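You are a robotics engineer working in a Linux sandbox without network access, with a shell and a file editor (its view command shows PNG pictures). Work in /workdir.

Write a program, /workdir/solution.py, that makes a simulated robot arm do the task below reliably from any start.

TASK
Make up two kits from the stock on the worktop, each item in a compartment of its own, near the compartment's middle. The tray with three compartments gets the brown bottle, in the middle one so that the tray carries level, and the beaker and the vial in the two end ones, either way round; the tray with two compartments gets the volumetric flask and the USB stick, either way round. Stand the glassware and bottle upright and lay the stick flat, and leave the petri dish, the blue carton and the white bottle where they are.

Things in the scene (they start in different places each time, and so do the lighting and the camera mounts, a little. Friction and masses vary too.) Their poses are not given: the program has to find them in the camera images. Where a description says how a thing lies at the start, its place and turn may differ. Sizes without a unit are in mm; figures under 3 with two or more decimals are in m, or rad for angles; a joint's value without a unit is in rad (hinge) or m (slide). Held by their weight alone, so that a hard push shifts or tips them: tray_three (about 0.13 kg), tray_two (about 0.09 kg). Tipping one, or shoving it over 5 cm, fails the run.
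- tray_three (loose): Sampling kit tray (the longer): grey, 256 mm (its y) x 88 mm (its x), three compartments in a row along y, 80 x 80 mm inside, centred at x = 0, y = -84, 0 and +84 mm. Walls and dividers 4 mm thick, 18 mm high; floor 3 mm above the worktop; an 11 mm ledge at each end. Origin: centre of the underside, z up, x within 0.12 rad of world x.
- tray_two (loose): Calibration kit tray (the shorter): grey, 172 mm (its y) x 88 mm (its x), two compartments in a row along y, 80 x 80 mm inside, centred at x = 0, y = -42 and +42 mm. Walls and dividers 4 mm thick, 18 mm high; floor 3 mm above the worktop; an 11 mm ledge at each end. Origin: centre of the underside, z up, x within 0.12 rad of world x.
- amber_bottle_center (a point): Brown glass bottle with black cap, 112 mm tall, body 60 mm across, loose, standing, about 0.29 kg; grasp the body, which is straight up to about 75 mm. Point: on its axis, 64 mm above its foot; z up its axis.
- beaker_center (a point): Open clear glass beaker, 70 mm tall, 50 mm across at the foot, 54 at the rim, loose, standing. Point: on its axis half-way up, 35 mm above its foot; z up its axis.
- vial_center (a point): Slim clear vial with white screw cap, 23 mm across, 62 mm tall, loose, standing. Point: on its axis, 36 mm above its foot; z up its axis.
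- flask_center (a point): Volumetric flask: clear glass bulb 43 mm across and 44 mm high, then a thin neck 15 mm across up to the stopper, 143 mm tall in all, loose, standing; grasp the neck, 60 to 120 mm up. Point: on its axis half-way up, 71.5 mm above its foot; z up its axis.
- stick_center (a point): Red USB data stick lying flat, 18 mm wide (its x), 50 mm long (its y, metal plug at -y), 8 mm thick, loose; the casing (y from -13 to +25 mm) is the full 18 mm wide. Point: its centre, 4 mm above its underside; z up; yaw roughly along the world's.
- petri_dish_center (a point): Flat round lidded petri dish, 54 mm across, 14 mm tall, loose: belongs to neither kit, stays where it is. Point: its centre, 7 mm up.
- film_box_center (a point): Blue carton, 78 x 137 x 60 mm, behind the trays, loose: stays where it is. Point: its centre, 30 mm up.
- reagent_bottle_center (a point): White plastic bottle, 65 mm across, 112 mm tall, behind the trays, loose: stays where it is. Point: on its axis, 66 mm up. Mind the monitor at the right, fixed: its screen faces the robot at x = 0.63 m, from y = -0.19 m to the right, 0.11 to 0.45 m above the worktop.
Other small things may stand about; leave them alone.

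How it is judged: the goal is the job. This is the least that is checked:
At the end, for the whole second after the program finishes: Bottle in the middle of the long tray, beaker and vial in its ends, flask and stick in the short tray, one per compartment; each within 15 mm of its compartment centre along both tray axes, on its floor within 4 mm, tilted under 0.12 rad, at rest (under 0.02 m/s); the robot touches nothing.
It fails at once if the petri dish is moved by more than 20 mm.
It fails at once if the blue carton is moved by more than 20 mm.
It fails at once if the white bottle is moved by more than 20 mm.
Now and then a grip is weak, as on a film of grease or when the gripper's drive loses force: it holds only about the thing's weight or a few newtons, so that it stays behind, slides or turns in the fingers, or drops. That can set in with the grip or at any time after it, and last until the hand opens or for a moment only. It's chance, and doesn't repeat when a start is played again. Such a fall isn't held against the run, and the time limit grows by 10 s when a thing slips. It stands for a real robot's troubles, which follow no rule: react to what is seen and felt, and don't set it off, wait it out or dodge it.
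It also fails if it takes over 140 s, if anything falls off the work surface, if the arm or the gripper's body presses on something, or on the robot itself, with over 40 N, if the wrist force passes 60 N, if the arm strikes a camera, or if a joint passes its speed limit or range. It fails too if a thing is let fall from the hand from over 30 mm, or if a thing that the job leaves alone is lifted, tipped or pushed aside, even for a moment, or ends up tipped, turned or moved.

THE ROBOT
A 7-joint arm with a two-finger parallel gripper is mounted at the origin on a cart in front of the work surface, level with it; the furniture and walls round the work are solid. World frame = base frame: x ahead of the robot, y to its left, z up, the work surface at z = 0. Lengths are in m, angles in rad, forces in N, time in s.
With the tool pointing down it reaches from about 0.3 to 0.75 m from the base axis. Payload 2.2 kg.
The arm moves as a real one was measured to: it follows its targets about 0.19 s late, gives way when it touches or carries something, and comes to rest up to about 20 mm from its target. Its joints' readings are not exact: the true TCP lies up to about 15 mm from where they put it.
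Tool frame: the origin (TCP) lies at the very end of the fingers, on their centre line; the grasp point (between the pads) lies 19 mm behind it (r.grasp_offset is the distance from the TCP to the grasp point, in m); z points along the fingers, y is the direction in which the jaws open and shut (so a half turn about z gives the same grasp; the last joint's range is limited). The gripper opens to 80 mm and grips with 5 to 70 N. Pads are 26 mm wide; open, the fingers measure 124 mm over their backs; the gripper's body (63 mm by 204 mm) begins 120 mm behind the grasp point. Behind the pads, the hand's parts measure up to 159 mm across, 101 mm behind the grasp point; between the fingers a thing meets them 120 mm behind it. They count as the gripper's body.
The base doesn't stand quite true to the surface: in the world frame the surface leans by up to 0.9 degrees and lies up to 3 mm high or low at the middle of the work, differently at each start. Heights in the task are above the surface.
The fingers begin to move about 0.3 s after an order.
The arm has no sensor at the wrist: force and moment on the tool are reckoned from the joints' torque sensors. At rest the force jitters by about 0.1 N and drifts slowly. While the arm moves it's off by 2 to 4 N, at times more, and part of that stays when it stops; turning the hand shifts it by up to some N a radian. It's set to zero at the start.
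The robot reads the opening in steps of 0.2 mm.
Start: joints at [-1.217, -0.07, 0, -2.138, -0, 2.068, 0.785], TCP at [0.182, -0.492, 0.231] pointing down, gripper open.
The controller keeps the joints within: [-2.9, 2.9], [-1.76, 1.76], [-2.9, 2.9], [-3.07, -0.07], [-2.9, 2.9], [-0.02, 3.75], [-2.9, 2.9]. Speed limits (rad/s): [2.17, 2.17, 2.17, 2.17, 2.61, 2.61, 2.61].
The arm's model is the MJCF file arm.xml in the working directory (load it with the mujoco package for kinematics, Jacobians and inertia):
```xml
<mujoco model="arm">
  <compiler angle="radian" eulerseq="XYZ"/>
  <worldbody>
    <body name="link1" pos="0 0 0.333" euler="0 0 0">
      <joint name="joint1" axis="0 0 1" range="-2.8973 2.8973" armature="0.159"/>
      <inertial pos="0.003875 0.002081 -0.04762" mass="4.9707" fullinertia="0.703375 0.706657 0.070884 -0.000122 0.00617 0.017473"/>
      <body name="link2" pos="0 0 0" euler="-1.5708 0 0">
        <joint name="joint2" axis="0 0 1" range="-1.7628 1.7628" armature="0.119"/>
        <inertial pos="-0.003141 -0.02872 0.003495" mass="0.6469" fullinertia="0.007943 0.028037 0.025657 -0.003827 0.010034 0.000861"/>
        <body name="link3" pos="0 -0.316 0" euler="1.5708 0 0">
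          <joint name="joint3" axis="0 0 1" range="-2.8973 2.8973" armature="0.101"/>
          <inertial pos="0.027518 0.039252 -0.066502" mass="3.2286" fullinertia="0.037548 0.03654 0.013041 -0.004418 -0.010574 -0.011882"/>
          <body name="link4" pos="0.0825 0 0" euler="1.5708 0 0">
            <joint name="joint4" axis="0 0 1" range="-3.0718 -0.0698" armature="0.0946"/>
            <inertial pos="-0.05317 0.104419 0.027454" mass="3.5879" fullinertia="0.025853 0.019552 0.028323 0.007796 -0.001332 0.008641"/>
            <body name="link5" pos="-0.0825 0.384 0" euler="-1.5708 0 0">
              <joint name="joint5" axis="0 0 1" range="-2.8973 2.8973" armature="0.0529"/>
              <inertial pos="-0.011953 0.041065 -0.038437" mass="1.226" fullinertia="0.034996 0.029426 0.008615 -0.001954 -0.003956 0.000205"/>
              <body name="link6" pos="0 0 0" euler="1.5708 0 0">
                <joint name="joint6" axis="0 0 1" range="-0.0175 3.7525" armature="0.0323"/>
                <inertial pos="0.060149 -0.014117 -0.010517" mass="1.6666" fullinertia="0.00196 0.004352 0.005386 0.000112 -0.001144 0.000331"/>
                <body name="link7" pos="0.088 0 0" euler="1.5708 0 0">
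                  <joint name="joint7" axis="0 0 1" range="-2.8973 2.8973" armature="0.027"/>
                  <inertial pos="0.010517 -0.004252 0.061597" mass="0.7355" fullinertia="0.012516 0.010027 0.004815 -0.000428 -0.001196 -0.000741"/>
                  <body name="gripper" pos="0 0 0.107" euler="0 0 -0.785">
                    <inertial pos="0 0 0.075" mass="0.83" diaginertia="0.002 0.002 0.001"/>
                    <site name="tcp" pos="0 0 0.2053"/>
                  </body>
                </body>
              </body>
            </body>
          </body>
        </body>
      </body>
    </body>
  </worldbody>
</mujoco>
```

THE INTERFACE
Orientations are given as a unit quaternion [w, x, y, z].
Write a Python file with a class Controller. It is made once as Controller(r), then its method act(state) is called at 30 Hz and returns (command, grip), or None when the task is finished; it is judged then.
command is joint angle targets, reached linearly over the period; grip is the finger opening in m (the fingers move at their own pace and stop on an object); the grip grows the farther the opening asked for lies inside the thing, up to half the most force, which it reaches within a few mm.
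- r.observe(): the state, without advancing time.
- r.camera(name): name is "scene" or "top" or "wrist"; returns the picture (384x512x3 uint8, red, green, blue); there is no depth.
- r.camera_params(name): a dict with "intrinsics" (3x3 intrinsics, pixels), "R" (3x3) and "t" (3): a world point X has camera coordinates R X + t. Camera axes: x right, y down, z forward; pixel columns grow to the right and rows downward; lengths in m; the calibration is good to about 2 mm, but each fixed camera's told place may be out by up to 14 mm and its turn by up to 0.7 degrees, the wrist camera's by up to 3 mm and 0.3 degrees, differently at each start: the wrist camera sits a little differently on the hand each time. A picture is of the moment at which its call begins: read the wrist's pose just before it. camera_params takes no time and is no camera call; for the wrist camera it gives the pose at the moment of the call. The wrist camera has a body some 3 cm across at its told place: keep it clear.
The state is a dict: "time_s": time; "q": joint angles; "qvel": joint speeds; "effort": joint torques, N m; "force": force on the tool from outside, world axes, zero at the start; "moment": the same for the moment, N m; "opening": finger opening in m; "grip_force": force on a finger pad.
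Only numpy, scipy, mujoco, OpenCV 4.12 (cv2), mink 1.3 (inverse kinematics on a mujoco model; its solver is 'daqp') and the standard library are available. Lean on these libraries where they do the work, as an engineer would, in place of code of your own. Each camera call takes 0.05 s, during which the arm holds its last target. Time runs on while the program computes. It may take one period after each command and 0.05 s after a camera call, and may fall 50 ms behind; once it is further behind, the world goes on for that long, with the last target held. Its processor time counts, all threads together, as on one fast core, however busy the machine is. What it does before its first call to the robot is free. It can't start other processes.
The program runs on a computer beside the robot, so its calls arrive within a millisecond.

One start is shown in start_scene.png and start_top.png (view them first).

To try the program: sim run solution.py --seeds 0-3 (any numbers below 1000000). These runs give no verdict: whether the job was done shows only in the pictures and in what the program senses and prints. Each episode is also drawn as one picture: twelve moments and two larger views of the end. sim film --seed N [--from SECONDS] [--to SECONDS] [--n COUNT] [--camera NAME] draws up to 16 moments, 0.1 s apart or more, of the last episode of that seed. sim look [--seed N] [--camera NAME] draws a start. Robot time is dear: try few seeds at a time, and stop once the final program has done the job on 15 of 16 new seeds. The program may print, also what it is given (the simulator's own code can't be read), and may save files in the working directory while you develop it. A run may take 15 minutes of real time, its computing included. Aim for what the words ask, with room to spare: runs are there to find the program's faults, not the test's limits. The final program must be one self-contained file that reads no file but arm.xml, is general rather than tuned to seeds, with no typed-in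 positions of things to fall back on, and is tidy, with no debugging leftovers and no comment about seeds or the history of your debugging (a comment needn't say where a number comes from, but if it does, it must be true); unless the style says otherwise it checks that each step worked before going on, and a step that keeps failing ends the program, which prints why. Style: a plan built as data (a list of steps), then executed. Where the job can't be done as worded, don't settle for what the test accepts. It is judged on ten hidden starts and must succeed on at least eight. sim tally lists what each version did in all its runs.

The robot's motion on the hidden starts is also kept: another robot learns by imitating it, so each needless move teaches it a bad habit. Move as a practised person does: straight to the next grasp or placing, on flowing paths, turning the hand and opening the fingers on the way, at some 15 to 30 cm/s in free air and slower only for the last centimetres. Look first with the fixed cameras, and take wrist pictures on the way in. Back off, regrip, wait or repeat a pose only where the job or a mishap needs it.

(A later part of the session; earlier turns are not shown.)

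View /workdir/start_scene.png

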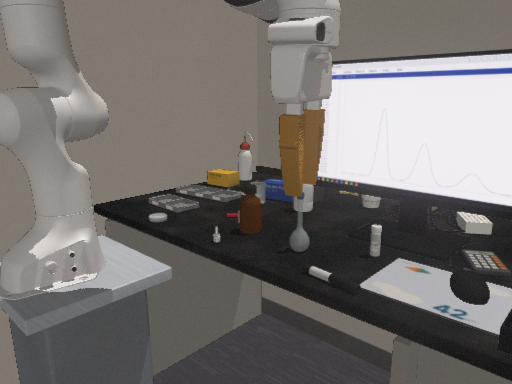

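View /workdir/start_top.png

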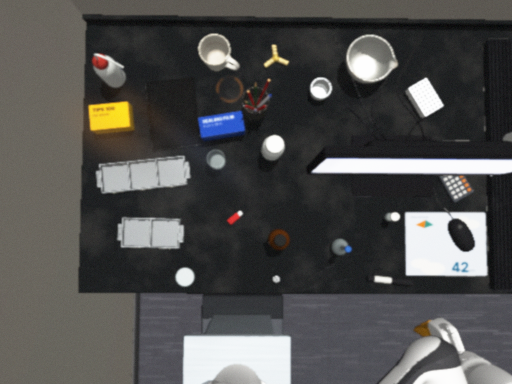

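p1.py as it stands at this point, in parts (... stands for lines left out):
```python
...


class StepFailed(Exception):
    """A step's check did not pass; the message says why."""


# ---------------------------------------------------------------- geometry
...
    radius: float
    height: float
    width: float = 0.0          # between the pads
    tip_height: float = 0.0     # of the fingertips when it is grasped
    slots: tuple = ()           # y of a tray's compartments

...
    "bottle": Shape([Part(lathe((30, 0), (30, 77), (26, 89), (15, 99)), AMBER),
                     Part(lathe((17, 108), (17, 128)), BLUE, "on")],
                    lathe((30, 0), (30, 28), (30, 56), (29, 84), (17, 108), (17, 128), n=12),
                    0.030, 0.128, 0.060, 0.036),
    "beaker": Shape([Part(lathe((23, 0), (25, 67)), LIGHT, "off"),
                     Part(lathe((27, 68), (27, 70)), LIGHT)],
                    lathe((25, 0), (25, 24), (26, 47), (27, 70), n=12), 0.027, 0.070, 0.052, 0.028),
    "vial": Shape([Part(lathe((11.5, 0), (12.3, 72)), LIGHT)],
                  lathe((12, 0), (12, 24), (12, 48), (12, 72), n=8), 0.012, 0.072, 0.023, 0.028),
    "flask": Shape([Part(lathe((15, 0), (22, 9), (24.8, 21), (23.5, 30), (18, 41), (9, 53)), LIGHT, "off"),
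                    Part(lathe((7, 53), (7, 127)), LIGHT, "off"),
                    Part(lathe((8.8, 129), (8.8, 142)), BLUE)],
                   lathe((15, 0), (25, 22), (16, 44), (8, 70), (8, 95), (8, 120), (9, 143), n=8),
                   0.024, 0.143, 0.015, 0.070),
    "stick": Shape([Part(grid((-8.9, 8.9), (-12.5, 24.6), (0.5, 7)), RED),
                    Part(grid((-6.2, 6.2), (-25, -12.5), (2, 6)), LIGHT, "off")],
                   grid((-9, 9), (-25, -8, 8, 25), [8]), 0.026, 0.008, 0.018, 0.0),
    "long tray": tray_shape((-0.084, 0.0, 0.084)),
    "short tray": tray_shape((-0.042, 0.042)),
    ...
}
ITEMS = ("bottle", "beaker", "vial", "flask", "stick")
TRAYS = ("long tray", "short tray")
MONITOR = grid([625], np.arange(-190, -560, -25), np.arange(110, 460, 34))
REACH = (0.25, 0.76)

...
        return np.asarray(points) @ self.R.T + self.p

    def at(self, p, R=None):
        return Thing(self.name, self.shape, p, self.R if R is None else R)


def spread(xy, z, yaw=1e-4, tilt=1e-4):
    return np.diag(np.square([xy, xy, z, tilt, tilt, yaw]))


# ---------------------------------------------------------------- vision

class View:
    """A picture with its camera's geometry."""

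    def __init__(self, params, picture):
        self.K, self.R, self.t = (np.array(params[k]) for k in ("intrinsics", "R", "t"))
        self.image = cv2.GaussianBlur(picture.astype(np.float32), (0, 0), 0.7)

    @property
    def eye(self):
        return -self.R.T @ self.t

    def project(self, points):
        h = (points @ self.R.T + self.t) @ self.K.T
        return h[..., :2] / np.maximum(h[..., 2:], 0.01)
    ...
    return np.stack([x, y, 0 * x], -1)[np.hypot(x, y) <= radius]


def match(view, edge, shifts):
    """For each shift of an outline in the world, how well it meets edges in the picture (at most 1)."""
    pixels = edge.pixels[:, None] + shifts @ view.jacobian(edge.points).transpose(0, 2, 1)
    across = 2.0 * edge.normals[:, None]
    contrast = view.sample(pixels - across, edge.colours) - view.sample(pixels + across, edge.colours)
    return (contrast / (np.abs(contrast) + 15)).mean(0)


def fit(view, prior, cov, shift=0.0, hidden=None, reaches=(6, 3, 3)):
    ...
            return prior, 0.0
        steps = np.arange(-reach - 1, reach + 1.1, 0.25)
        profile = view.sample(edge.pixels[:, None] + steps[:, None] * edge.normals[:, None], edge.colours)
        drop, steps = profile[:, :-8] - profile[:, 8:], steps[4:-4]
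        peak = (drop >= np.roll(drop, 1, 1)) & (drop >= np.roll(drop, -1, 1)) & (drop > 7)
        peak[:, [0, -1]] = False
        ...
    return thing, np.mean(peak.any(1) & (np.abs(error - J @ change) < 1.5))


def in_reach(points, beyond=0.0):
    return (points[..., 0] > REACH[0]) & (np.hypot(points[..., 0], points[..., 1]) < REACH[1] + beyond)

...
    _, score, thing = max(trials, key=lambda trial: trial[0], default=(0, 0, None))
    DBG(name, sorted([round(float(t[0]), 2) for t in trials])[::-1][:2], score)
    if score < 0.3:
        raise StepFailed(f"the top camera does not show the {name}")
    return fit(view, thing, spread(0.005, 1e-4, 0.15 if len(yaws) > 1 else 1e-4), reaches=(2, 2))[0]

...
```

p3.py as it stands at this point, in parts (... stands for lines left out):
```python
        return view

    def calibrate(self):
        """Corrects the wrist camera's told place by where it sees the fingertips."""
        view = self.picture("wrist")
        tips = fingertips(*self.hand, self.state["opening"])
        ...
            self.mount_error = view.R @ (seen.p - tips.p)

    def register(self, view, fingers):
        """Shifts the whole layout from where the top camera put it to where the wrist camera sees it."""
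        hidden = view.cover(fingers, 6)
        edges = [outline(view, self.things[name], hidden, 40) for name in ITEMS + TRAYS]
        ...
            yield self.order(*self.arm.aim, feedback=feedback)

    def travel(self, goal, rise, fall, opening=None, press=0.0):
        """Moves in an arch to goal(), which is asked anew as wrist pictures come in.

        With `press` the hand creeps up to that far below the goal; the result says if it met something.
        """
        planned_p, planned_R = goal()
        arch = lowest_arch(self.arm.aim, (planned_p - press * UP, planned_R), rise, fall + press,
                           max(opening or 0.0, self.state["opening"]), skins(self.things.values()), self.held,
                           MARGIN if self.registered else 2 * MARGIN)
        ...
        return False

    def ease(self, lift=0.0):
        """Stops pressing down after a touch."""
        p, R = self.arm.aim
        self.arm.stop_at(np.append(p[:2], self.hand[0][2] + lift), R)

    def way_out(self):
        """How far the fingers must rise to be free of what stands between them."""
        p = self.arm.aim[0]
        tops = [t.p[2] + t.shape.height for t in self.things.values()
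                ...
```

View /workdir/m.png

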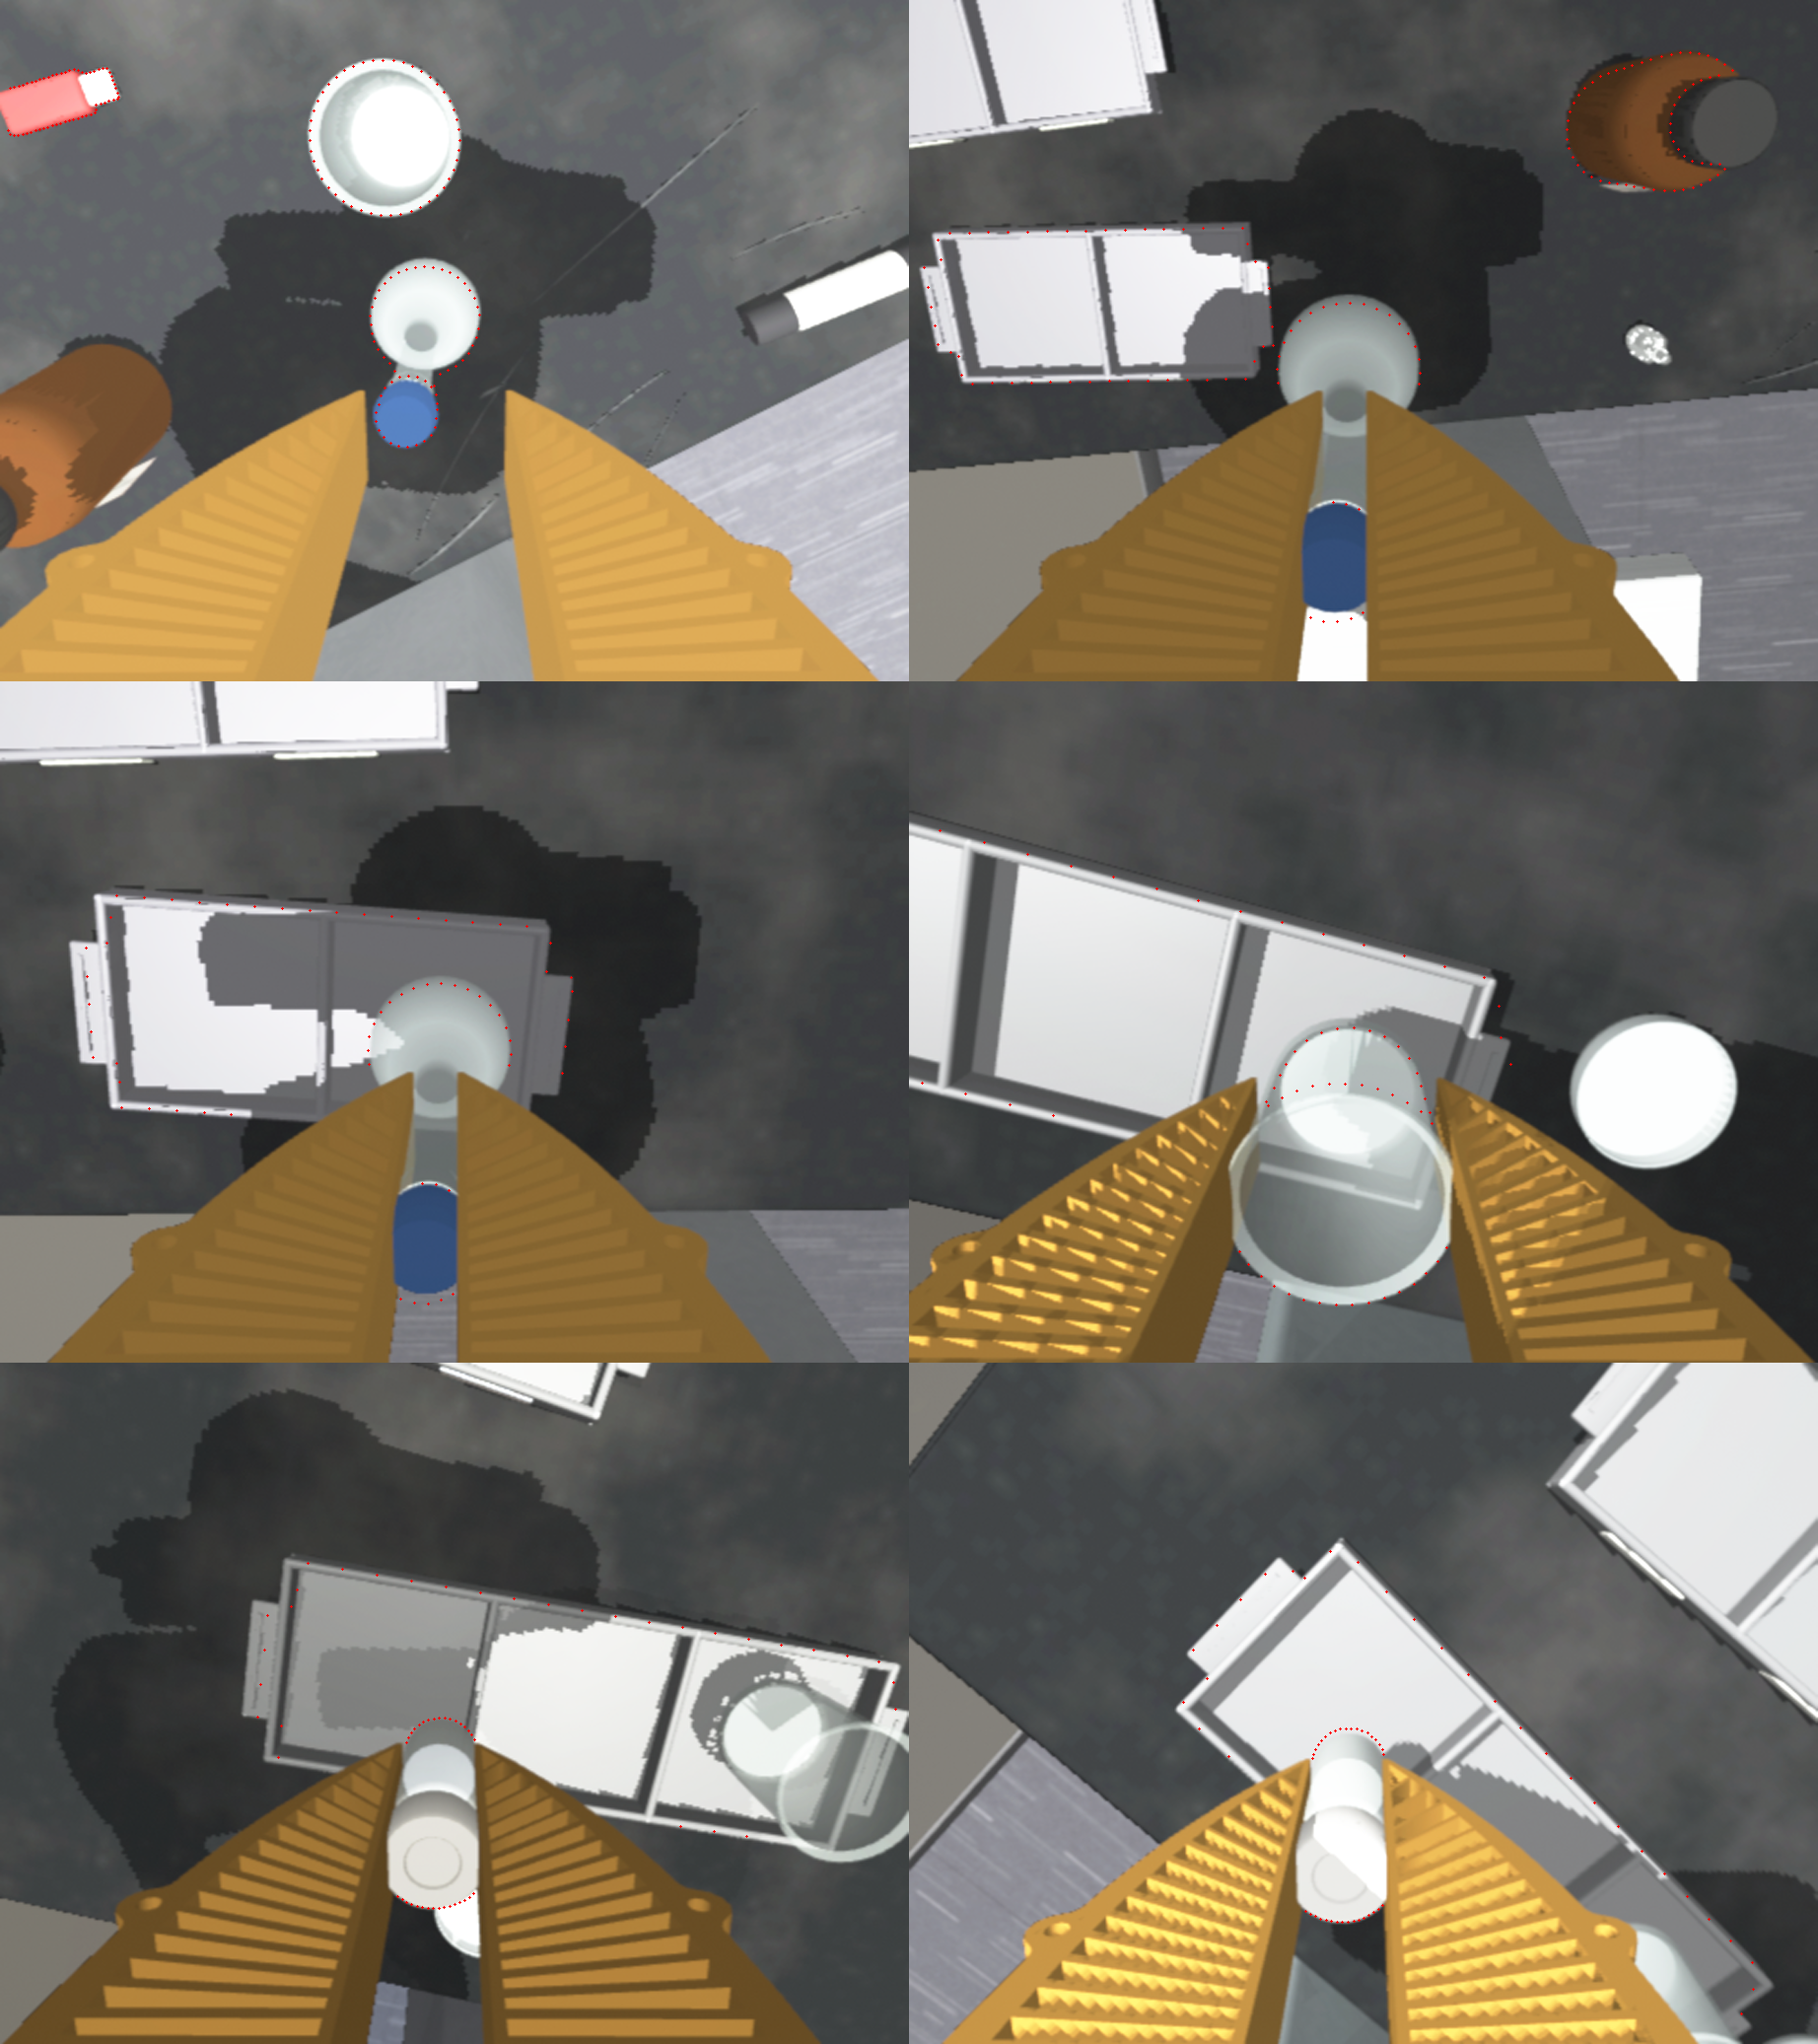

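```bash
cd /workdir; mkdir -p old; cp d/seed[2-5].pk old/; cp d/second.pk old/seed1.pk; python - <<'E'
from ed import *
sub('p1.py','''    """A step's check did not pass; the message says why."""
''','''    """A check on the named thing did not pass."""

    def __init__(self, name, reason):
        super().__init__(f"the {name} {reason}")
        self.name = name


class Slipping(StepFailed):
    """The thing is still between the fingers, but they do not hold it firmly."""
''','    tip_height: float = 0.0     # of the fingertips when it is grasped','    hold: tuple = ()            # the point that the pads take',
'0.060, 0.036)','0.060, (0, 0, 0.055))','0.052, 0.028)','0.052, (0, 0, 0.047))','0.023, 0.028)','0.023, (0, 0, 0.047))','0.015, 0.070)','0.015, (0, 0, 0.089))',
'[8]), 0.026, 0.008, 0.018, 0.0)','(0, 8)), 0.026, 0.008, 0.018, (0, 0.004, 0.004))',
'''        return Thing(self.name, self.shape, p, self.R if R is None else R)
''','''        return Thing(self.name, self.shape, p, self.R if R is None else R)

    def carried(self, p, R):
        """A thing posed in the tool frame, taken into the world by the hand's pose."""
        return self.at(p + R @ self.p, R @ self.R)

    @property
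    def middle(self):
        return self.world(self.shape.height / 2 * UP)

    @property
    def toppled(self):
        return self.R[2, 2] < 0.6

    @property
    def heading(self):
        """Which way the thing lies; None if it looks the same from all sides."""
        if self.toppled:
            return np.arctan2(self.R[1, 2], self.R[0, 2])
        return yaw_of(self.R) if self.name in ("stick", *TRAYS) else None
''','''    across = 2.0 * edge.normals[:, None]
    contrast = view.sample(pixels - across, edge.colours) - view.sample(pixels + across, edge.colours)
    return (contrast / (np.abs(contrast) + 15)).mean(0)
''','''    inside, outside, beyond = (view.sample(pixels + offset * edge.normals[:, None], edge.colours)
                               for offset in (-slack, slack, slack + 3))
    contrast = np.nan_to_num(inside - np.maximum(outside, (outside + beyond) / 2))
    return (contrast / (np.abs(contrast) + 15)).mean(0)
''','def match(view, edge, shifts):','def match(view, edge, shifts, slack=2.0):',
'''        drop, steps = profile[:, :-8] - profile[:, 8:], steps[4:-4]''','''        drop, steps = np.nan_to_num(profile[:, :-8] - profile[:, 8:]), steps[4:-4]''',
'StepFailed(f"the top camera does not show the {name}")','StepFailed(name, "is not to be seen in the top camera\'s picture")',
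'MONITOR = grid([625], np.arange(-190,','MONITOR = grid([622], np.arange(-185,',
'''def in_reach(''','''def locate(view, prior, cov, radius, depth, hidden=None):
    """Like fit, after a search up to `radius` to the side and `depth` along the line of sight."""
    edge = outline(view, prior, hidden, 70)
    if len(edge.points) < 10:
        return prior, 0.0
    sight = (prior.middle - view.eye) / np.linalg.norm(prior.middle - view.eye)
    shift = np.zeros(3)
    for across, along, step, slack in ((radius, depth, 0.002, 2.0), (0.002, 0.006, 0.0007, 1.0)):
        depths = np.arange(-along, along + 1e-6, 2 * step)
        shifts = shift + (shifts_within(across, step) + depths[:, None, None] * sight).reshape(-1, 3)
        shift = shifts[(match(view, edge, shifts, slack) - 100 * (shifts ** 2).sum(1)).argmax()]
    return fit(view, prior, cov, shift, hidden, (3, 2))


def moved_in_hand(view, held, p, R, hidden):
    """The held thing at its new pose if the wrist view shows that it has slid or turned, else None."""
    def score(thing):
        edge = outline(view, thing, hidden)
        return match(view, edge, np.zeros((1, 3)))[0] if edge.share > 0.15 else 0.0

    axes = np.kron(np.eye(2), R)
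    cov = axes @ np.diag(np.square([0.003, 0.001, 0.004, 0.01, 0.04, 0.01])) @ axes.T
    steady = score(fit(view, held, cov, hidden=hidden)[0])
    if steady > 0.6:
        return None
    pivot = held.world(held.shape.hold)
    shifts = grid(np.arange(-8, 8.1, 1), [0], np.arange(-6, 6, 2)) @ R.T
    trials = []
    for tilt, slide in itertools.product(np.arange(-3, 4) * 0.14,
                                         np.arange(0, held.shape.height - held.shape.hold[2] + 0.02, 0.012)):
        swing = turn(tilt * R[:, 1])
        guess = held.at(pivot + swing @ (held.p - slide * held.R[:, 2] - pivot), swing @ held.R)
        edge = outline(view, guess, hidden, 60)
        if edge.share > 0.15:
            scores = match(view, edge, shifts)
            trials.append((scores.max(), guess.at(guess.p + shifts[scores.argmax()])))
    seen, quality = fit(view, max(trials, key=lambda t: t[0], default=(0, held))[1], cov, hidden=hidden)
    moved = np.linalg.norm(seen.world(seen.shape.skin) - held.world(held.shape.skin), axis=1).max()
    LOG("inhand", held.name, steady, score(seen), quality, moved * 1e3)
    return seen if moved > 0.008 and quality > 0.75 and score(seen) > max(steady + 0.2, 0.55) else None


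def resting_poses(name):
    """The ways in which an item can come to rest, each with its middle over the origin."""
    shape = SHAPES[name]
    yaws = turn(np.outer(np.arange(24) * np.pi / 12, UP))
    on_side = turn([0, np.pi / 2 + (0.12 if name == "flask" else 0.0), 0])
    for R in yaws if name == "stick" else [np.eye(3), *(yaws @ on_side)]:
        thing = Thing(name, shape, np.zeros(3), R)
        yield thing.at(-np.append(thing.middle[:2], thing.world(shape.skin)[:, 2].min()))


def search(view, name, centre):
    """A stray item near the centre, standing or lying, or None."""
    shifts = shifts_within(0.043, 0.004)
    trials = []
    for rest, offset in itertools.product(resting_poses(name), shifts_within(0.14, 0.06)):
        guess = rest.at(rest.p + centre + offset)
        edge = outline(view, guess, count=36)
        if edge.share > 0.7:
            scores = match(view, edge, shifts, 3.0)
            trials.append((scores.max(), guess.at(guess.p + shifts[scores.argmax()])))
    trials.sort(key=lambda trial: -trial[0])
    found = []
    for _, guess in trials[:10] + [trial for trial in trials[10:] if not trial[1].toppled][:4]:
        cov = spread(0.01, 0.008, 1e-4 if guess.heading is None else 0.2, 0.05 if guess.toppled else 1e-4)
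        seen, quality = fit(view, locate(view, guess, cov, 0.01, 0.012)[0], cov)
        edge = outline(view, seen)
        if edge.share > 0.7:
            found.append((quality * match(view, edge, np.zeros((1, 3)), 1.5)[0], seen))
    score, seen = max(found, key=lambda trial: trial[0], default=(0, None))
    if seen: LOG("search", name, score, seen.p * 1e3, seen.R[:, 2], draw=(view, seen, None))
    return seen if score > 0.22 else None


def in_reach(''')
sub('p1.py','def moved_in_hand(view, held, p, R,','def moved_in_hand(view, held, R,')

sub('p2.py','''def pointing_down(yaw):
    return turn(np.multiply.outer(yaw, UP)) @ DOWN
''','''def hand_turn(yaw, lean=0.0):
    """The hand pointing down, its camera towards `yaw`, its fingertips swung that way by `lean`."""
    return turn(yaw * UP) @ DOWN @ turn([0, lean, 0])


def twist(p, yaw):
    """The yaw as seen from the arm's own heading, within the range that the last joint covers."""
    return np.pi / 4 + wrap(yaw - np.arctan2(p[..., 1], p[..., 0]) - np.pi / 4)


def unwound(p, yaw):
    return np.arctan2(p[..., 1], p[..., 0]) + twist(p, yaw)
''','[[-0.060, -0.06, -0.400], [0.060, 0.060, -0.210]]','[[-0.050, -0.09, -0.400], [0.050, 0.090, -0.210]]')
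between('p2.py','@dataclass\nclass Step','# ---------------------------------------------------------------- paths','''@dataclass
class Step:
    action: str             # the Controller's method
    item: str = ""
    slot: int = None
    yaw: float = 0.0
    lean: float = 0.0

    def __str__(self):
        return f"{self.action} {self.item}".strip()


@dataclass
class Grasp:
    p: np.ndarray
    R: np.ndarray
    width: float
    low: bool       # the fingertips go right down to the surface

    @property
    def approach_opening(self):
        return min(self.width + 0.022, FULL_OPENING)

    @property
    def release_opening(self):
        return self.width + (0.008 if self.low else 0.017)


def grasp_of(thing, yaw, lean):
    """How the hand takes the thing; the yaw is squared up with the way it lies."""
    width, hold = thing.shape.width, thing.world(thing.shape.hold)
    if thing.heading is not None:
        yaw = yaw + wrap(4 * (thing.heading - yaw)) / 4
        if thing.name == "stick" and abs(np.cos(yaw - thing.heading)) > 0.5:
            width, hold = STICK_LENGTH, thing.middle
    R = hand_turn(yaw, lean)
    room = (hold[2] - thing.world(thing.shape.skin)[:, 2].min() - PAD_WIDTH / 2 * abs(np.sin(lean))) / np.cos(lean)
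    if room > PAD_DEPTH + 0.003:
        return Grasp(hold + PAD_DEPTH * R[:, 2], R, width, False)
    towards_low_corner = 0.012 * np.sin(lean) * np.array([np.cos(yaw), np.sin(yaw), 0])
    return Grasp(hold + room * R[:, 2] + towards_low_corner, R, width, True)


class Station:
    """The alternative hand poses for one step, and what each costs in awkwardness and crowding."""

    def __init__(self, arm, steps, poses, opening, fixed, surcharge=0.0):
        self.steps, self.opening = steps, opening
        self.ps, self.Rs = map(np.array, zip(*poses))
        yaws = np.array([step.yaw for step in steps])
        self.yaws, twists = unwound(self.ps, yaws), twist(self.ps, yaws)
        reachable, self.forearms = np.abs(twists - np.pi / 4) < 2.65, None
        if steps[0].lean:
            reachable, self.forearms = map(np.array, zip(*(arm.reach(*pose) for pose in poses)))
        # Copies of the monitor set lower stand for the hand's way down past it.
        self.base_cost = (surcharge + IMPOSSIBLE * ~reachable + 0.08 * twists ** 2 + self.crowding(fixed)
                          + 2 * self.crowding(np.vstack([MONITOR, MONITOR - 0.15 * UP])))
        self.neighbours = {}

    def crowding(self, points):
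        gap = gaps(self.ps, self.Rs, self.opening, points).min(1)
        if self.forearms is not None:
            gap = np.minimum(gap, np.linalg.norm(self.forearms[:, :, None] - points, axis=3).min((1, 2)) - 0.08)
        return 4 * np.clip(1 - gap / 0.03, 0, 1) ** 2 + 30 * np.clip(1 - gap / 0.007, 0, 1)

    def cost(self, others):
        for other in others:
            if other not in self.neighbours:
                self.neighbours[other] = self.crowding(other.world(other.shape.skin))
        return self.base_cost + sum(self.neighbours[other] for other in others)


def handlings(arm, things, item, fixed):
    """The ways to move an item, each a station to pick it and one per compartment to put it.

    A leaning hand, or the stick taken by its ends, is considered only if the plain way is cramped.
    """
    thing, (tray, slots) = things[item], KITS[item]
    any_yaw, quarters = np.arange(24) * np.pi / 12, np.arange(4) * np.pi / 2

    def handling(yaws, lean, surcharge=0.0):
        grasps = [grasp_of(thing, yaw, lean) for yaw in yaws]
        grasp = grasps[0]
        pick = Station(arm, [Step("pick", item, None, yaw, lean) for yaw in yaws], [(g.p, g.R) for g in grasps],
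                       grasp.approach_opening, fixed, surcharge + 4 * abs(lean))
        foot, axis = grasp.R.T @ (thing.p - grasp.p), grasp.R.T @ thing.R[:, 2]
        put_lean = round(np.arctan2(axis[0], -axis[2]), 2)
        put_yaws = things[tray].heading + quarters if item == "stick" else any_yaw[::2 if put_lean else 1]
        if grasp.width == STICK_LENGTH:
            put_yaws = put_yaws + np.pi / 4     # the fingers need the compartment's diagonal
        Rs = [hand_turn(yaw, put_lean) for yaw in put_yaws]
        return pick, {slot: Station(arm, [Step("place", item, slot, yaw, put_lean) for yaw in put_yaws],
                                    [(slot_centre(things, item, slot) - R @ foot, R) for R in Rs],
                                    grasp.release_opening, fixed) for slot in slots}

    if thing.toppled:       # taken leaning one way and put down leaning the other, it stands again
        return [handling([thing.heading + np.pi * (lean > 0)], lean) for lean in (-0.75, -0.55, 0.75, 0.95)]
    yaws = thing.heading + quarters[1::2] if item == "stick" else any_yaw
    ways = [handling(yaws, 0.0)]
    if ways[0][0].base_cost.min() > 5:
        if item == "stick":
            ways += [handling(thing.heading + quarters[::2], lean, 2.0) for lean in (0.0, -0.2, 0.2, 0.4)]
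        ways += [handling(yaws, lean) for lean in (-0.4, -0.2, 0.2, 0.4)]
    return ways


def extend(routes, station, others):
    """For each of the station's poses, the cheapest of the routes (cost, place, yaw, steps) led on to it."""
    costs, places, yaws, steps = zip(*routes)
    legs = np.array(places)[:, :2] - station.ps[0, :2]
    lengths = np.linalg.norm(legs, axis=1) + 1e-6
    if others:      # tall things near the line have to be climbed over
        offsets = np.array([other.p[:2] for other in others]) - station.ps[0, :2]
        nearest = np.clip(legs @ offsets.T / lengths[:, None] ** 2, 0, 1)[..., None] * legs[:, None]
        in_way = np.linalg.norm(offsets - nearest, axis=2) < 0.06
        lengths = lengths + 1.5 * (in_way * [other.shape.height for other in others]).max(1)
    turning = np.abs(np.subtract.outer(yaws, station.yaws))
    total = (np.array(costs)[:, None] + np.maximum(lengths[:, None] / SPEED, turning / TURN_SPEED)
             + 0.3 * turning + station.cost(others))
    return [(total[i, j], station.ps[j], station.yaws[j], steps[i] + [station.steps[j]])
            for j, i in enumerate(total.argmin(0))]


def make_plan(arm, things, placed):
    """The list of steps for the items not yet placed.

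    Order, compartments and hand poses are chosen together, for short travel and room round the hand.
    """
    todo = [item for item in ITEMS if item not in placed]
    fixed = skins(t for t in things.values() if t.name not in todo)
    ways = {item: handlings(arm, things, item, fixed) for item in todo}
    stowed = {(item, slot): things[item].at(slot_centre(things, item, slot), np.eye(3))
              for item in todo for slot in KITS[item][1]}
    for item in todo:
        if min(pick.base_cost.min() for pick, _ in ways[item]) > IMPOSSIBLE / 2:
            raise StepFailed(item, "lies where the hand cannot get at it")
    p, R = arm.aim
    stages = {frozenset(placed.items()): [(0.0, p, unwound(p, yaw_of(R)), [])]}
    for _ in todo:
        following = {}
        for stage, routes in stages.items():
            done = dict(stage)
            taken = {(KITS[item][0], slot) for item, slot in stage}
            for item in (item for item in todo if item not in done):
                others = [stowed[o, done[o]] if o in done else things[o] for o in todo if o != item]
                for pick, puts in ways[item]:
                    holding = extend(routes, pick, others)
                    for slot, put in puts.items():
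                        if (KITS[item][0], slot) not in taken:
                            following.setdefault(stage | {(item, slot)}, []).extend(extend(holding, put, others))
        stages = following
    LOG("cost", min(route[0] for route in itertools.chain(*stages.values())))
    return min(itertools.chain(*stages.values()), key=lambda route: route[0])[3] + [Step("withdraw")]


''')
sub('p2.py','FULL_OPENING = 0.08\n','FULL_OPENING = 0.08\nPAD_WIDTH, PAD_DEPTH = 0.026, 0.019\n','''("short tray", (0, 1))}
''','''("short tray", (0, 1))}
STICK_LENGTH = 0.05
IMPOSSIBLE = 190.0      # costs are roughly seconds
''','Ra, yaw_of(Rb) - yaw_of(Ra)','Ra, unwound(b, yaw_of(Rb)) - unwound(a, yaw_of(Ra))',
'def pace(self, creep):','def pace(self, creep, laden):','''        v[0] = v[-1] = 0.0
''','''        if laden:
            v = np.minimum(v, 0.05 + 5.0 * self.s)
        v[0] = v[-1] = 0.0
''','''    def stop_at(''','''    def reach(self, p, R):
        """Whether the arm takes the pose well within its joints' ranges, and points along its forearm there."""
        q = np.array([np.arctan2(p[1], p[0]), 0.3, 0, -2.2, 0, 2.4, np.pi / 4 - twist(p, yaw_of(R))]).clip(-2.7, 2.7)
        upright = hand_turn(yaw_of(R))
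        for share in (0.0, 0.35, 0.7, 1.0):
            q = self.solve(q, p, turn(share * rotvec(R @ upright.T)) @ upright)
        reached, turned = self.pose(q)
        good = (np.linalg.norm(reached - p) < 0.002 and np.linalg.norm(rotvec(turned @ R.T)) < 0.01
                and q[3] > -2.95 and abs(q[4]) < 1.8 and q[5] < 3.0 and abs(q[6]) < 2.7)
        return good, np.linspace(self.data.body("link5").xpos, self.data.body("link4").xpos, 5)

    def stop_at(''')
between('p2.py','def lowest_arch','# ---------------------------------------------------------------- the arm','''def shortest_arch(start, goal, rise, fall, opening, obstacles, held, margin):
    """The shortest arch, over or round the obstacle points, that keeps the margin as far as its ends allow."""
    ends = np.array([start[0], goal[0]])
    nearby = ((obstacles > ends.min(0) - 0.25) & (obstacles < ends.max(0) + 0.25))[:, :2].all(1)
    lowest = ends[:, 2] + [rise + 0.025, fall + 0.025]

    def shortfall(heights, bow):
        arch = Arch(start, goal, rise, fall, heights, bow)
        ps, progress = arch.ps[::4], arch.progress[::4]
        gap = gaps(ps, arch.orientation(progress), opening, obstacles[nearby], held)
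        aside = np.linalg.norm(ps[:, None, :2] - ends[:, :2], axis=2)
        allowed = [gap[progress == end].min(initial=1) + 0.25 * aside[:, end] for end in (0, 1)]
        return max((np.minimum(np.minimum(*allowed), margin) - gap.min(1, initial=1)).max() - 0.003, 0.0)

    def lowered(bow):
        """The lowest arch with this bow towards the robot, and its length with a penalty if it is tight."""
        tried = []
        for level in np.arange(lowest.min(), max(lowest.max(), 0.27) + 0.01, 0.025):
            heights = np.maximum(lowest, level)
            tried.append((shortfall(heights, bow), level, heights))
            if not tried[-1][0]:
                break
        tight, _, heights = min(tried, key=lambda t: 20 * t[0] + t[1])
        for lower in 0.025 * np.eye(2):
            while (heights - lower >= lowest - 1e-6).all() and shortfall(heights - lower, bow) <= tight:
                heights = heights - lower
        arch = Arch(start, goal, rise, fall, heights, bow)
        return arch.s[-1] + 40 * tight + 0.5 * abs(bow), arch

    cost, best = lowered(0.0)
    direct = Arch(start, goal, rise, fall, lowest, 0.0).s[-1]
    for bow in (0.03, -0.03, 0.06, -0.06):
        if cost > direct + 0.06 and 0.33 < ends[:, 0].mean() - bow < 0.6 and np.ptp(ends[:, 1]) > 4 * abs(bow):
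            cost, best = min((cost, best), lowered(bow), key=lambda option: option[0])
    return best


''')
E
cat > p3.py <<'E'


# ---------------------------------------------------------------- execution

CAMERA_TIME = 0.05
PICTURE_INTERVAL = 0.3
PRESS = 0.014           # how far past the expected surface the hand may feel for it
OFF_CENTRE = 0.011      # an item farther than this from its compartment's middle is placed again
ATTEMPTS = 4


class Controller:
    def __init__(self, r):
        cv2.setNumThreads(1)
        self.r = r
        self.state = self.arm = None
        self.grip = FULL_OPENING
        self.mount_error = np.zeros(3)
        self.registered = False
        self.things = {}
        self.sighted = set()    # what the wrist camera has found during the present move
        self.placed = {}        # item: compartment
        self.unchecked = {}     # item just put down: pictures that have not shown it there
        self.held = None        # the thing in the hand, posed in the tool frame
        self.grasp = None
        self.gripped = None     # the opening on the held thing, while the grip counts as firm
        self.program = self.run()

    def act(self, state):
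        self.state = state
        return next(self.program, None)

    def run(self):
        try:
            self.things = survey(self.picture("top"))
            self.arm = Arm(self.state)
            self.calibrate()
            yield from self.execute(make_plan(self.arm, self.things, self.placed))
            print("Both kits are made up.")
        except StepFailed as failure:
            print(f"Giving up: {failure}.")

    def execute(self, plan):
        """Works through the steps; after a mishap, finds the thing concerned and plans the rest anew."""
        failures = Counter()
        while plan:
            step = plan.pop(0)
            LOG("step", str(step), step.slot, step.yaw, step.lean)
            try:
                yield from getattr(self, step.action)(step)
            except StepFailed as failure:
                print(f"During '{step}': {failure}.")
                failures[failure.name] += 1
                if failures[failure.name] == ATTEMPTS or self.held or failure.name not in ITEMS:
                    raise
                yield from self.find_again(failure.name)
                plan = make_plan(self.arm, self.things, self.placed)

    # ---- the steps

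    def pick(self, step):
        def grasp():
            return grasp_of(self.things[step.item], step.yaw, step.lean)

        def goal():
            latest = grasp()
            return latest.p, latest.R

        first, thing = grasp(), self.things[step.item]
        top = thing.world(thing.shape.skin)[:, 2].max()
        touched = yield from self.travel(goal, self.way_out(), max(top - first.p[2] + 0.005, 0.03),
                                         first.approach_opening, PRESS * first.low, step.item)
        self.grasp = grasp()
        if touched:
            self.ease(0.0005)
            if self.hand[0][2] > self.grasp.p[2] + 0.01:
                raise StepFailed(step.item, "is not reached: the fingers met something above it")
        for _ in range(2):
            self.grip = max(self.grasp.width - 0.015, 0.0)
            yield from self.hold(1.0, lambda: self.state["grip_force"] > 15, feedback=not touched)
            LOG("grasp", (self.hand[0] - goal()[0]) * 1e3, self.state["opening"] * 1e3, self.state["grip_force"])
            caught = abs(self.state["opening"] - self.grasp.width) < 0.008
            if caught and self.state["grip_force"] > 15:
                thing, (p, R) = self.things.pop(step.item), self.hand
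                self.held = centred(thing.at(R.T @ (thing.p - p), R.T @ thing.R))
                self.gripped = self.state["opening"]
                self.arm.load = 2.8 if step.item == "bottle" else 0.0
                return
            yield from self.open_fingers(self.grasp.approach_opening)
            if not caught:
                break
        raise StepFailed(step.item, "is not gripped firmly")

    def place(self, step):
        def compartment():
            return slot_centre(self.things, step.item, step.slot)

        try:
            yield from self.put_down(compartment, hand_turn(step.yaw, step.lean), 0.02, PRESS)
        except Slipping as slip:
            spot = free_spot(self.things, self.hand[0], self.grasp.p)
            here = self.hand[0][:2]
            onward = np.linalg.norm(compartment()[:2] - here) < np.linalg.norm(spot[:2] - here) + 0.08
            slid = max(self.held.world(self.held.shape.hold)[2] + PAD_DEPTH * (not self.grasp.low), 0.0)
            LOG("slip", str(slip), onward, slid, spot)
            if not onward:
                yield from self.put_down(lambda: spot, self.arm.aim[1], -0.025, PRESS + slid)
                raise
            print(f"During '{step}': {slip}; its compartment is the nearest place to put it.")
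            yield from self.put_down(compartment, hand_turn(step.yaw, step.lean), -0.025, PRESS + slid)
        self.placed[step.item], self.unchecked[step.item] = step.slot, 0

    def withdraw(self, step):
        p, R = self.arm.aim
        rise = self.way_out()
        yield from self.travel(lambda: (p + (rise + 0.06) * UP, R), rise, -0.025)
        yield from self.hold(LAG)
        for _ in range(2):
            if self.unchecked:
                self.look()

    # ---- parts of steps

    def put_down(self, spot, R, rise, press):
        """Carries the held thing to spot(), stands it there by touch and lets go."""
        axis = R @ self.held.R[:, 2]
        if self.held.name != "stick" and axis[2] > 0.85:
            R = Rotation.align_vectors(UP, axis)[0].as_matrix() @ R
        hanging = self.held.carried(np.zeros(3), R)
        foot = np.append(hanging.middle[:2], hanging.world(hanging.shape.skin)[:, 2].min())
        yield from self.travel(lambda: (spot() - foot, R), rise, 0.025 if rise > 0 else -0.025, press=press)
        self.ease()
        self.let_go()
        yield from self.open_fingers(self.grasp.release_opening)

    def let_go(self):
        self.things[self.held.name] = self.held.carried(*self.hand)
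        self.held, self.gripped, self.arm.load = None, None, 0.0

    def open_fingers(self, opening):
        self.grip = opening
        enough = min(opening, self.grasp.width + 0.002) - 0.001
        yield from self.hold(1.2, lambda: self.state["opening"] > enough and self.state["grip_force"] < 5)

    def way_out(self):
        """How far the fingers must rise to be free of what stands between them."""
        p = self.arm.aim[0]
        points = skins(self.things.values())
        return (points[np.linalg.norm(points[:, :2] - p[:2], axis=1) < 0.045, 2] - p[2]).max(initial=0.0)

    def find_again(self, item):
        """Looks from above for an item that is not where it should be."""
        self.placed.pop(item, None)
        self.unchecked.pop(item, None)
        last = self.things[item]
        surface = np.mean([self.things[tray].p[2] for tray in TRAYS])
        last.p = last.p - (last.world(last.shape.skin)[:, 2].min() - surface) * UP
        rise = self.way_out()
        del self.things[item]
        for offset in ((0, 0), (0, 0.18), (0, -0.18), (0.16, 0)):
            centre = np.append(last.middle[:2] + offset, surface)
            p = np.array([np.clip(centre[0], 0.34, 0.48 if centre[1] < -0.05 else 0.6), centre[1], 0.2])
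            R = hand_turn(yaw_of(self.arm.aim[1]))
            yield from self.travel(lambda: (p, R), rise, -0.025, FULL_OPENING)
            yield from self.hold(0.3)
            view = self.picture("wrist")
            known = bodies_of(t for t in self.things.values() if t.name not in TRAYS)
            view.image[view.cover(known + finger_bodies(*self.hand, self.state["opening"]), 3) > 0] = np.nan
            found, rise = search(view, item, centre), 0.0
            if found:
                break
        else:
            raise StepFailed(item, "is nowhere to be seen")
        found.seen_from = view.eye
        self.things[item] = found
        for slot in KITS[item][1]:
            if self.sits_in(found, slot):
                self.placed[item] = slot

    def sits_in(self, thing, slot):
        offset = self.things[KITS[thing.name][0]].R.T @ (thing.p - slot_centre(self.things, thing.name, slot))
        LOG("sits", thing.name, slot, offset * 1e3)
        return not thing.toppled and np.abs(offset[:2]).max() < OFF_CENTRE

    # ---- sensing

    @property
    def now(self):
        return self.state["time_s"]

    @property
    def hand(self):
        return self.arm.pose(self.state["q"])

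    def picture(self, camera):
        self.state = self.r.observe()
        view = View(self.r.camera_params(camera), self.r.camera(camera))
        if camera == "wrist":
            view.t += self.mount_error
        return view

    def calibrate(self):
        """Corrects the wrist camera's told place by where it sees the fingertips."""
        view = self.picture("wrist")
        tips = fingertips(*self.hand, self.state["opening"])
        hidden = view.cover([wedge[4:] for wedge in bodies_of([tips])], 12)
        shifts = shifts_within(0.006, 0.001)
        shift = shifts[match(view, outline(view, tips, hidden), shifts).argmax()]
        seen, quality = fit(view, tips, spread(0.003, 0.002), shift, hidden, (3, 2, 2))
        LOG("calib", quality, view.R @ (seen.p - tips.p) * 1e3, draw=(view, seen, hidden))
        if quality > 0.6:
            self.mount_error = view.R @ (seen.p - tips.p)

    def look(self):
        """Takes a wrist picture: refines the poses of what it shows, checks what is held or was just put down."""
        view = self.picture("wrist")
        p, R = self.hand
        fingers = finger_bodies(p, R, self.state["opening"])
        held = [self.held.carried(p, R)] if self.held else []
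        if not self.registered:
            self.register(view, view.cover(fingers, 6))
        for name in TRAYS + ITEMS if self.registered else ():
            if name in self.things and (name not in self.placed or name in self.unchecked):
                self.track(view, self.things[name], fingers + bodies_of(held))
        if self.gripped is not None:
            moved = moved_in_hand(view, held[0], R, view.cover(fingers, 1))
            if moved:
                self.held, self.gripped = moved.at(R.T @ (moved.p - p), R.T @ moved.R), None
                raise Slipping(moved.name, "has moved in the fingers")

    def register(self, view, hidden):
        """Shifts the whole layout from where the top camera put it to where the wrist camera sees it."""
        edges = [outline(view, thing, hidden, 40) for thing in self.things.values() if thing.name in ITEMS + TRAYS]
        edges = [edge for edge in edges if edge.share > 0.8]
        if edges:
            shifts = shifts_within(0.048, 0.003)
            scores = np.mean([match(view, edge, shifts, 3.0) for edge in edges], 0)
            LOG("register", len(edges), scores.max(), shifts[scores.argmax()])
            if scores.max() > 0.45:
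                for thing in self.things.values():
                    thing.p = thing.p + shifts[scores.argmax()]
                self.registered = True

    def track(self, view, thing, in_hand):
        name, distance = thing.name, np.linalg.norm(thing.p - view.eye) + thing.shape.radius
        nearer = [t for t in self.things.values()
                  if t is not thing and t.shape.height > 0.03 and np.linalg.norm(t.p - view.eye) < distance]
        hidden = view.cover(in_hand + bodies_of(nearer), 4)
        if outline(view, thing, hidden, 40).share < (0.3 if name in TRAYS or name in self.unchecked else 0.55):
            return
        turns = thing.heading is not None
        if thing.seen_from is None:
            cov, radius = spread(0.01, 0.008, 0.1 if turns else 1e-4), 0.008 if name in self.unchecked else 0.018
        else:
            drift = 0.0006 + 0.025 * np.linalg.norm(view.eye - thing.seen_from)
            cov, radius = thing.cov + spread(2 * drift, drift, 0.02 if turns else 1e-4), 0.012
        seen, quality = locate(view, thing, cov, radius, 0.012, hidden)
        LOG("chk" if name in self.unchecked else "fit", name, quality, seen.p * 1e3, yaw_of(seen.R), draw=(view, seen, hidden))
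        if name in self.unchecked:
            self.check_placing(seen, quality)
        elif quality > 0.6:
            seen.seen_from = view.eye
            self.things[name] = seen
            self.sighted.add(name)

    def check_placing(self, seen, quality):
        """Clear glass shows only part of its outline against the tray, so a partial match counts."""
        self.unchecked[seen.name] += 1
        if quality > 0.4 and self.sits_in(seen, self.placed[seen.name]):
            del self.unchecked[seen.name]
        elif self.unchecked[seen.name] >= 3:
            raise StepFailed(seen.name, "is not seen to sit in its compartment")

    def feel_grip(self):
        opening, name = self.state["opening"], self.held.name
        if opening < max(self.grip + 0.001, 0.005) and self.grip > 0:
            self.grip = 0.0     # it may still hang by a narrower part
        if opening < 0.005:
            self.let_go()
            raise StepFailed(name, "has slipped out of the fingers")
        if self.gripped is not None and (opening < self.gripped - 0.006 or self.state["grip_force"] < 6):
            self.gripped = None
            raise Slipping(name, "is held only loosely")

    # ---- moving

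    def order(self, p, R, lead=0.0, feedback=True):
        return self.arm.command(self.state, p, R, self.now + PERIOD + lead, feedback), self.grip

    def hold(self, seconds, until=lambda: False, feedback=False):
        end = self.now + seconds
        while self.now < end and not until():
            yield self.order(*self.arm.aim, feedback=feedback)

    def ease(self, lift=0.0):
        """Stops pressing down after a touch."""
        p, R = self.arm.aim
        self.arm.stop_at(np.append(p[:2], self.hand[0][2] + lift), R)

    def travel(self, goal, rise, fall, opening=None, press=0.0, target=None):
        """Moves in an arch to goal(), which is asked anew as wrist pictures come in.

        The first `rise` and the last `fall` metres are vertical, and the fingers take the `opening` on
        the way. With `press` the hand creeps up to that far below the goal. The `target` must have been
        sighted before the hand comes down on it. The result says whether the descent met something.
        """
        planned_p, planned_R = goal()
        arch = shortest_arch(self.arm.aim, (planned_p - press * UP, planned_R), rise, fall + press,
                             max(opening or 0.0, self.grip, self.state["opening"]), skins(self.things.values()),
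                             self.held, MARGIN if self.registered else 2 * MARGIN)
        arch.pace(press + 0.005 if press else 0.0, self.held is not None)
        self.state = self.r.observe()
        self.sighted.clear()
        LOG("arch", arch.s[-1], arch.times[-1], arch.ps[:, 2].max())
        correction = np.zeros((2, 6))       # the goal's change, through two smoothing stages
        forces = deque(maxlen=21)
        clock, last_tick, next_picture = 0.0, self.now, 0.35 if self.held else 0.45

        def order(lead=0.0):
            p, R = arch.at(clock + PERIOD + lead)[:2]
            return self.order(p + correction[1, :3], turn(correction[1, 3:]) @ R, lead)

        try:
            while clock < arch.times[-1] + (LAG if press else 0.0):
                dt, last_tick = min(self.now - last_tick, 0.1), self.now
                clock += dt
                progress, left = arch.at(clock)[2:]
                goal_p, goal_R = goal()
                change = progress * np.append(goal_p - planned_p, rotvec(goal_R @ planned_R.T))
                correction += min(12 * dt, 0.8) * (np.array([change, correction[0]]) - correction)
                if opening and progress > 0:
                    self.grip = opening
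                if self.held:
                    self.feel_grip()
                forces.append(self.state["force"])
                push = forces[-1] - np.median(forces, 0)
                held_back = self.hand[0][2] - self.arm.pose(self.arm.wanted(self.now - LAG))[0][2]
                if progress == 1 and push[2] + 1500 * held_back > (5.0 if press and left < press + 0.003 else 10.0):
                    LOG("touch", (self.hand[0] - goal_p) * 1e3, push[2] + 1500 * held_back)
                    return True
                if np.linalg.norm(push) > 25:
                    raise StepFailed(target or "hand", "cannot be reached" if target else "has struck something")
                if next_picture > clock or left < press + 0.008:
                    yield order()
                    continue
                yield order(CAMERA_TIME / 2)
                self.look()
                self.state = self.r.observe()
                next_picture = clock + PICTURE_INTERVAL
                if target and progress == 1 and target not in self.sighted:
                    raise StepFailed(target, "is not where it was expected")
        except StepFailed:
            self.state = self.r.observe()
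            for rate in np.linspace(1, 0, 6):
                clock += rate * PERIOD
                yield order()
            raise
        return False
E
python - <<'E'
from ed import *
sub('p2.py','class Station:','''def centred(held):
    """A thing's pose in the tool frame once the closing pads have centred and aligned it."""
    if held.name == "stick":
        return held.at(held.p * [1, 0, 1])
    R = Rotation.align_vectors(held.R[:, 2] * [1, 0, 1], held.R[:, 2])[0].as_matrix() @ held.R
    return held.at(held.world(held.shape.hold) * [1, 0, 1] - R @ held.shape.hold, R)


def free_spot(things, near, origin):
    """The clear spot on the worktop that is nearest to a point; the place a thing came from is one."""
    spots = np.append(near[:2], 0) + shifts_within(0.1, 0.02)
    room = np.linalg.norm(spots[:, None, :2] - skins(things.values())[:, :2], axis=2).min(1)
    spots = np.vstack([spots[(room > 0.07) & (spots[:, 0] > 0.33) & (spots[:, 0] < 0.5)], origin])
    best = spots[np.linalg.norm(spots[:, :2] - near[:2], axis=1).argmin()]
    return np.append(best[:2], np.mean([things[tray].p[2] for tray in TRAYS]))


class Station:''',
'max(a[2] + rise, heights[0] - 0.07)','max(a[2] + max(rise, 0), heights[0] - 0.07)','max(b[2] + fall, heights[1] - 0.07)','max(b[2] + max(fall, 0), heights[1] - 0.07)')
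E
cat > replay.py <<'E'
from lib import *
import time
exec(open('p1.py').read()+open('p2.py').read()+open('p3.py').read())
def DBG(*a):pass
show=sys.argv[1].split(',')
def LOG(*a,draw=None):
    if a[0] in show or (a[0]=='fit' and a[1] in show): print('%.2f'%c.now,*[('%.2f'%x if isinstance(x,float) else x) for x in a])
class R:
    def observe(s): return s.p[1]
    def camera_params(s,n): return s.p[2]
    def camera(s,n): return s.p[3]
for f in sys.argv[2:]:
    print('==',f); L=load(f); r=R(); c=Controller(r); P=L['pics']; r.p=P[0]; c.things=survey(c.picture('top')); c.arm=Arm(c.state); r.p=P[1]; c.calibrate(); last=None; tm=[]
    for p in P[2:]:
        if p[0]!='wrist': continue
        if last and not p[4]:
            tk=min([x for x in L['ticks'] if last[1]['time_s']<x[0]['time_s']<p[1]['time_s']],key=lambda x:c.arm.pose(x[0]['q'])[0][2]); c.state=tk[0]; n=c.held.name; c.let_go()
            c.placed[n]=min(KITS[n][1],key=lambda s:np.linalg.norm(slot_centre(c.things,n,s)-c.things[n].p)); c.unchecked[n]=0
            print('  put',n,(c.things[n].p-slot_centre(c.things,n,c.placed[n]))*1e3)
        if p[4] and not c.held:
            tk=[x for x in L['ticks'] if x[0]['time_s']<p[1]['time_s']-.35][-1]; hp,hR=c.arm.pose(tk[0]['q']); t=c.things.pop(p[4][0]); c.held=centred(t.at(hR.T@(t.p-hp),hR.T@t.R)); c.gripped=1
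        last=p if p[4] else None; r.p=p; t0=time.time()
        try: c.look()
        except StepFailed as e: print('FAIL',c.now,e); c.unchecked.clear()
        tm.append(time.time()-t0)
    print('unchecked',c.unchecked,np.mean(tm),max(tm))
E
python replay.py inhand,chk,sits,register old/*.pk; python t1.py | cut -c1-200
```

```text
== old/seed1.pk
1.08 register 1 0.89816964 [ 0.01 -0.03  0.  ]
0.25453615188598633
carton [(0.49, 0.03, 'top/37.png'), (0.51, 0.01, 'top/146.png'), (0.51, 0.02, 'top/135.png')] [(0.58, 0.0, 'top/103.png'), (0.59, 0.0, 'top/107.png'), (0.62, 0.0, 'top/11.png')]
petri dish [(0.91, 0.46, 'top/151.png'), (0.92, 0.21, 'top/158.png'), (0.92, 0.24, 'top/127.png')] [(0.93, 0.2, 'top/39.png'), (0.92, 0.21, 'top/158.png'), (0.93, 0.22, 'top/107.png')]
white bottle [(0.71, 1.08, 'top/125.png'), (0.74, 0.75, 'top/31.png'), (0.78, 0.79, 'top/113.png')] [(0.74, 0.75, 'top/31.png'), (0.84, 0.77, 'top/140.png'), (0.78, 0.79, 'top/113.png')]
long tray [(0.75, 0.0, 'top/132.png'), (0.75, 0.22, 'top/27.png'), (0.77, 0.09, 'top/117.png')] [(0.75, 0.0, 'top/132.png'), (0.84, 0.01, 'top/113.png'), (0.86, 0.01, 'top/114.png')]
short tray [(0.8, 0.01, 'top/132.png'), (0.8, 0.07, 'top/151.png'), (0.8, 0.12, 'top/140.png')] [(0.84, 0.0, 'top/131.png'), (0.82, 0.0, 'top/156.png'), (0.85, 0.01, 'top/108.png')]
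stick [(0.85, 0.0, 'top/106.png'), (0.87, 0.0, 'top/32.png'), (0.88, 0.01, 'top/163.png')] [(0.9, 0.0, 'top/101.png'), (0.85, 0.0, 'top/106.png'), (0.91, 0.0, 'top/11.png')]
bottle [(0.64, 0.64, 'top/132.png'), (0.66, 0.66, 'top/138.png'), (0.66, 0.66, 'top/146.png')] [(0.64, 0.64, 'top/132.png'), (0.66, 0.66, 'top/138.png'), (0.66, 0.66, 'top/146.png')]
flask [(0.8, 0.8, 'top/27.png'), (0.81, 0.81, 'top/121.png'), (0.81, 0.81, 'top/146.png')] [(0.84, 0.28, 'top/101.png'), (0.83, 0.28, 'top/28.png'), (0.84, 0.29, 'top/118.png')]
beaker [(0.63, 1.7, 'top/160.png'), (0.78, 1.75, 'top/146.png'), (0.79, 1.86, 'top/129.png')] [(0.85, 1.59, 'top/108.png'), (0.81, 1.65, 'top/24.png'), (0.83, 1.66, 'top/119.png')]
vial [(0.9, 0.45, 'top/22.png'), (0.9, 0.54, 'top/146.png'), (0.9, 0.57, 'top/125.png')] [(0.91, 0.18, 'top/136.png'), (0.91, 0.29, 'top/31.png'), (0.91, 0.29, 'top/39.png')]
Traceback (most recent call last):
  File "/workdir/replay.py", line 18, in <module>
    c.placed[n]=min(KITS[n][1],key=lambda s:np.linalg.norm(slot_centre(c.things,n,s)-c.things[n].p)); c.unchecked[n]=0
                ~~~^^^^^^^^^^^^^^^^^^^^^^^^^^^^^^^^^^^^^^^^^^^^^^^^^^^^^^^^^^^^^^^^^^^^^^^^^^^^^^^^^
  File "/workdir/replay.py", line 18, in <lambda>
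    c.placed[n]=min(KITS[n][1],key=lambda s:np.linalg.norm(slot_centre(c.things,n,s)-c.things[n].p)); c.unchecked[n]=0
                                                           ^^^^^^^^^^^
NameError: name 'slot_centre' is not defined
```

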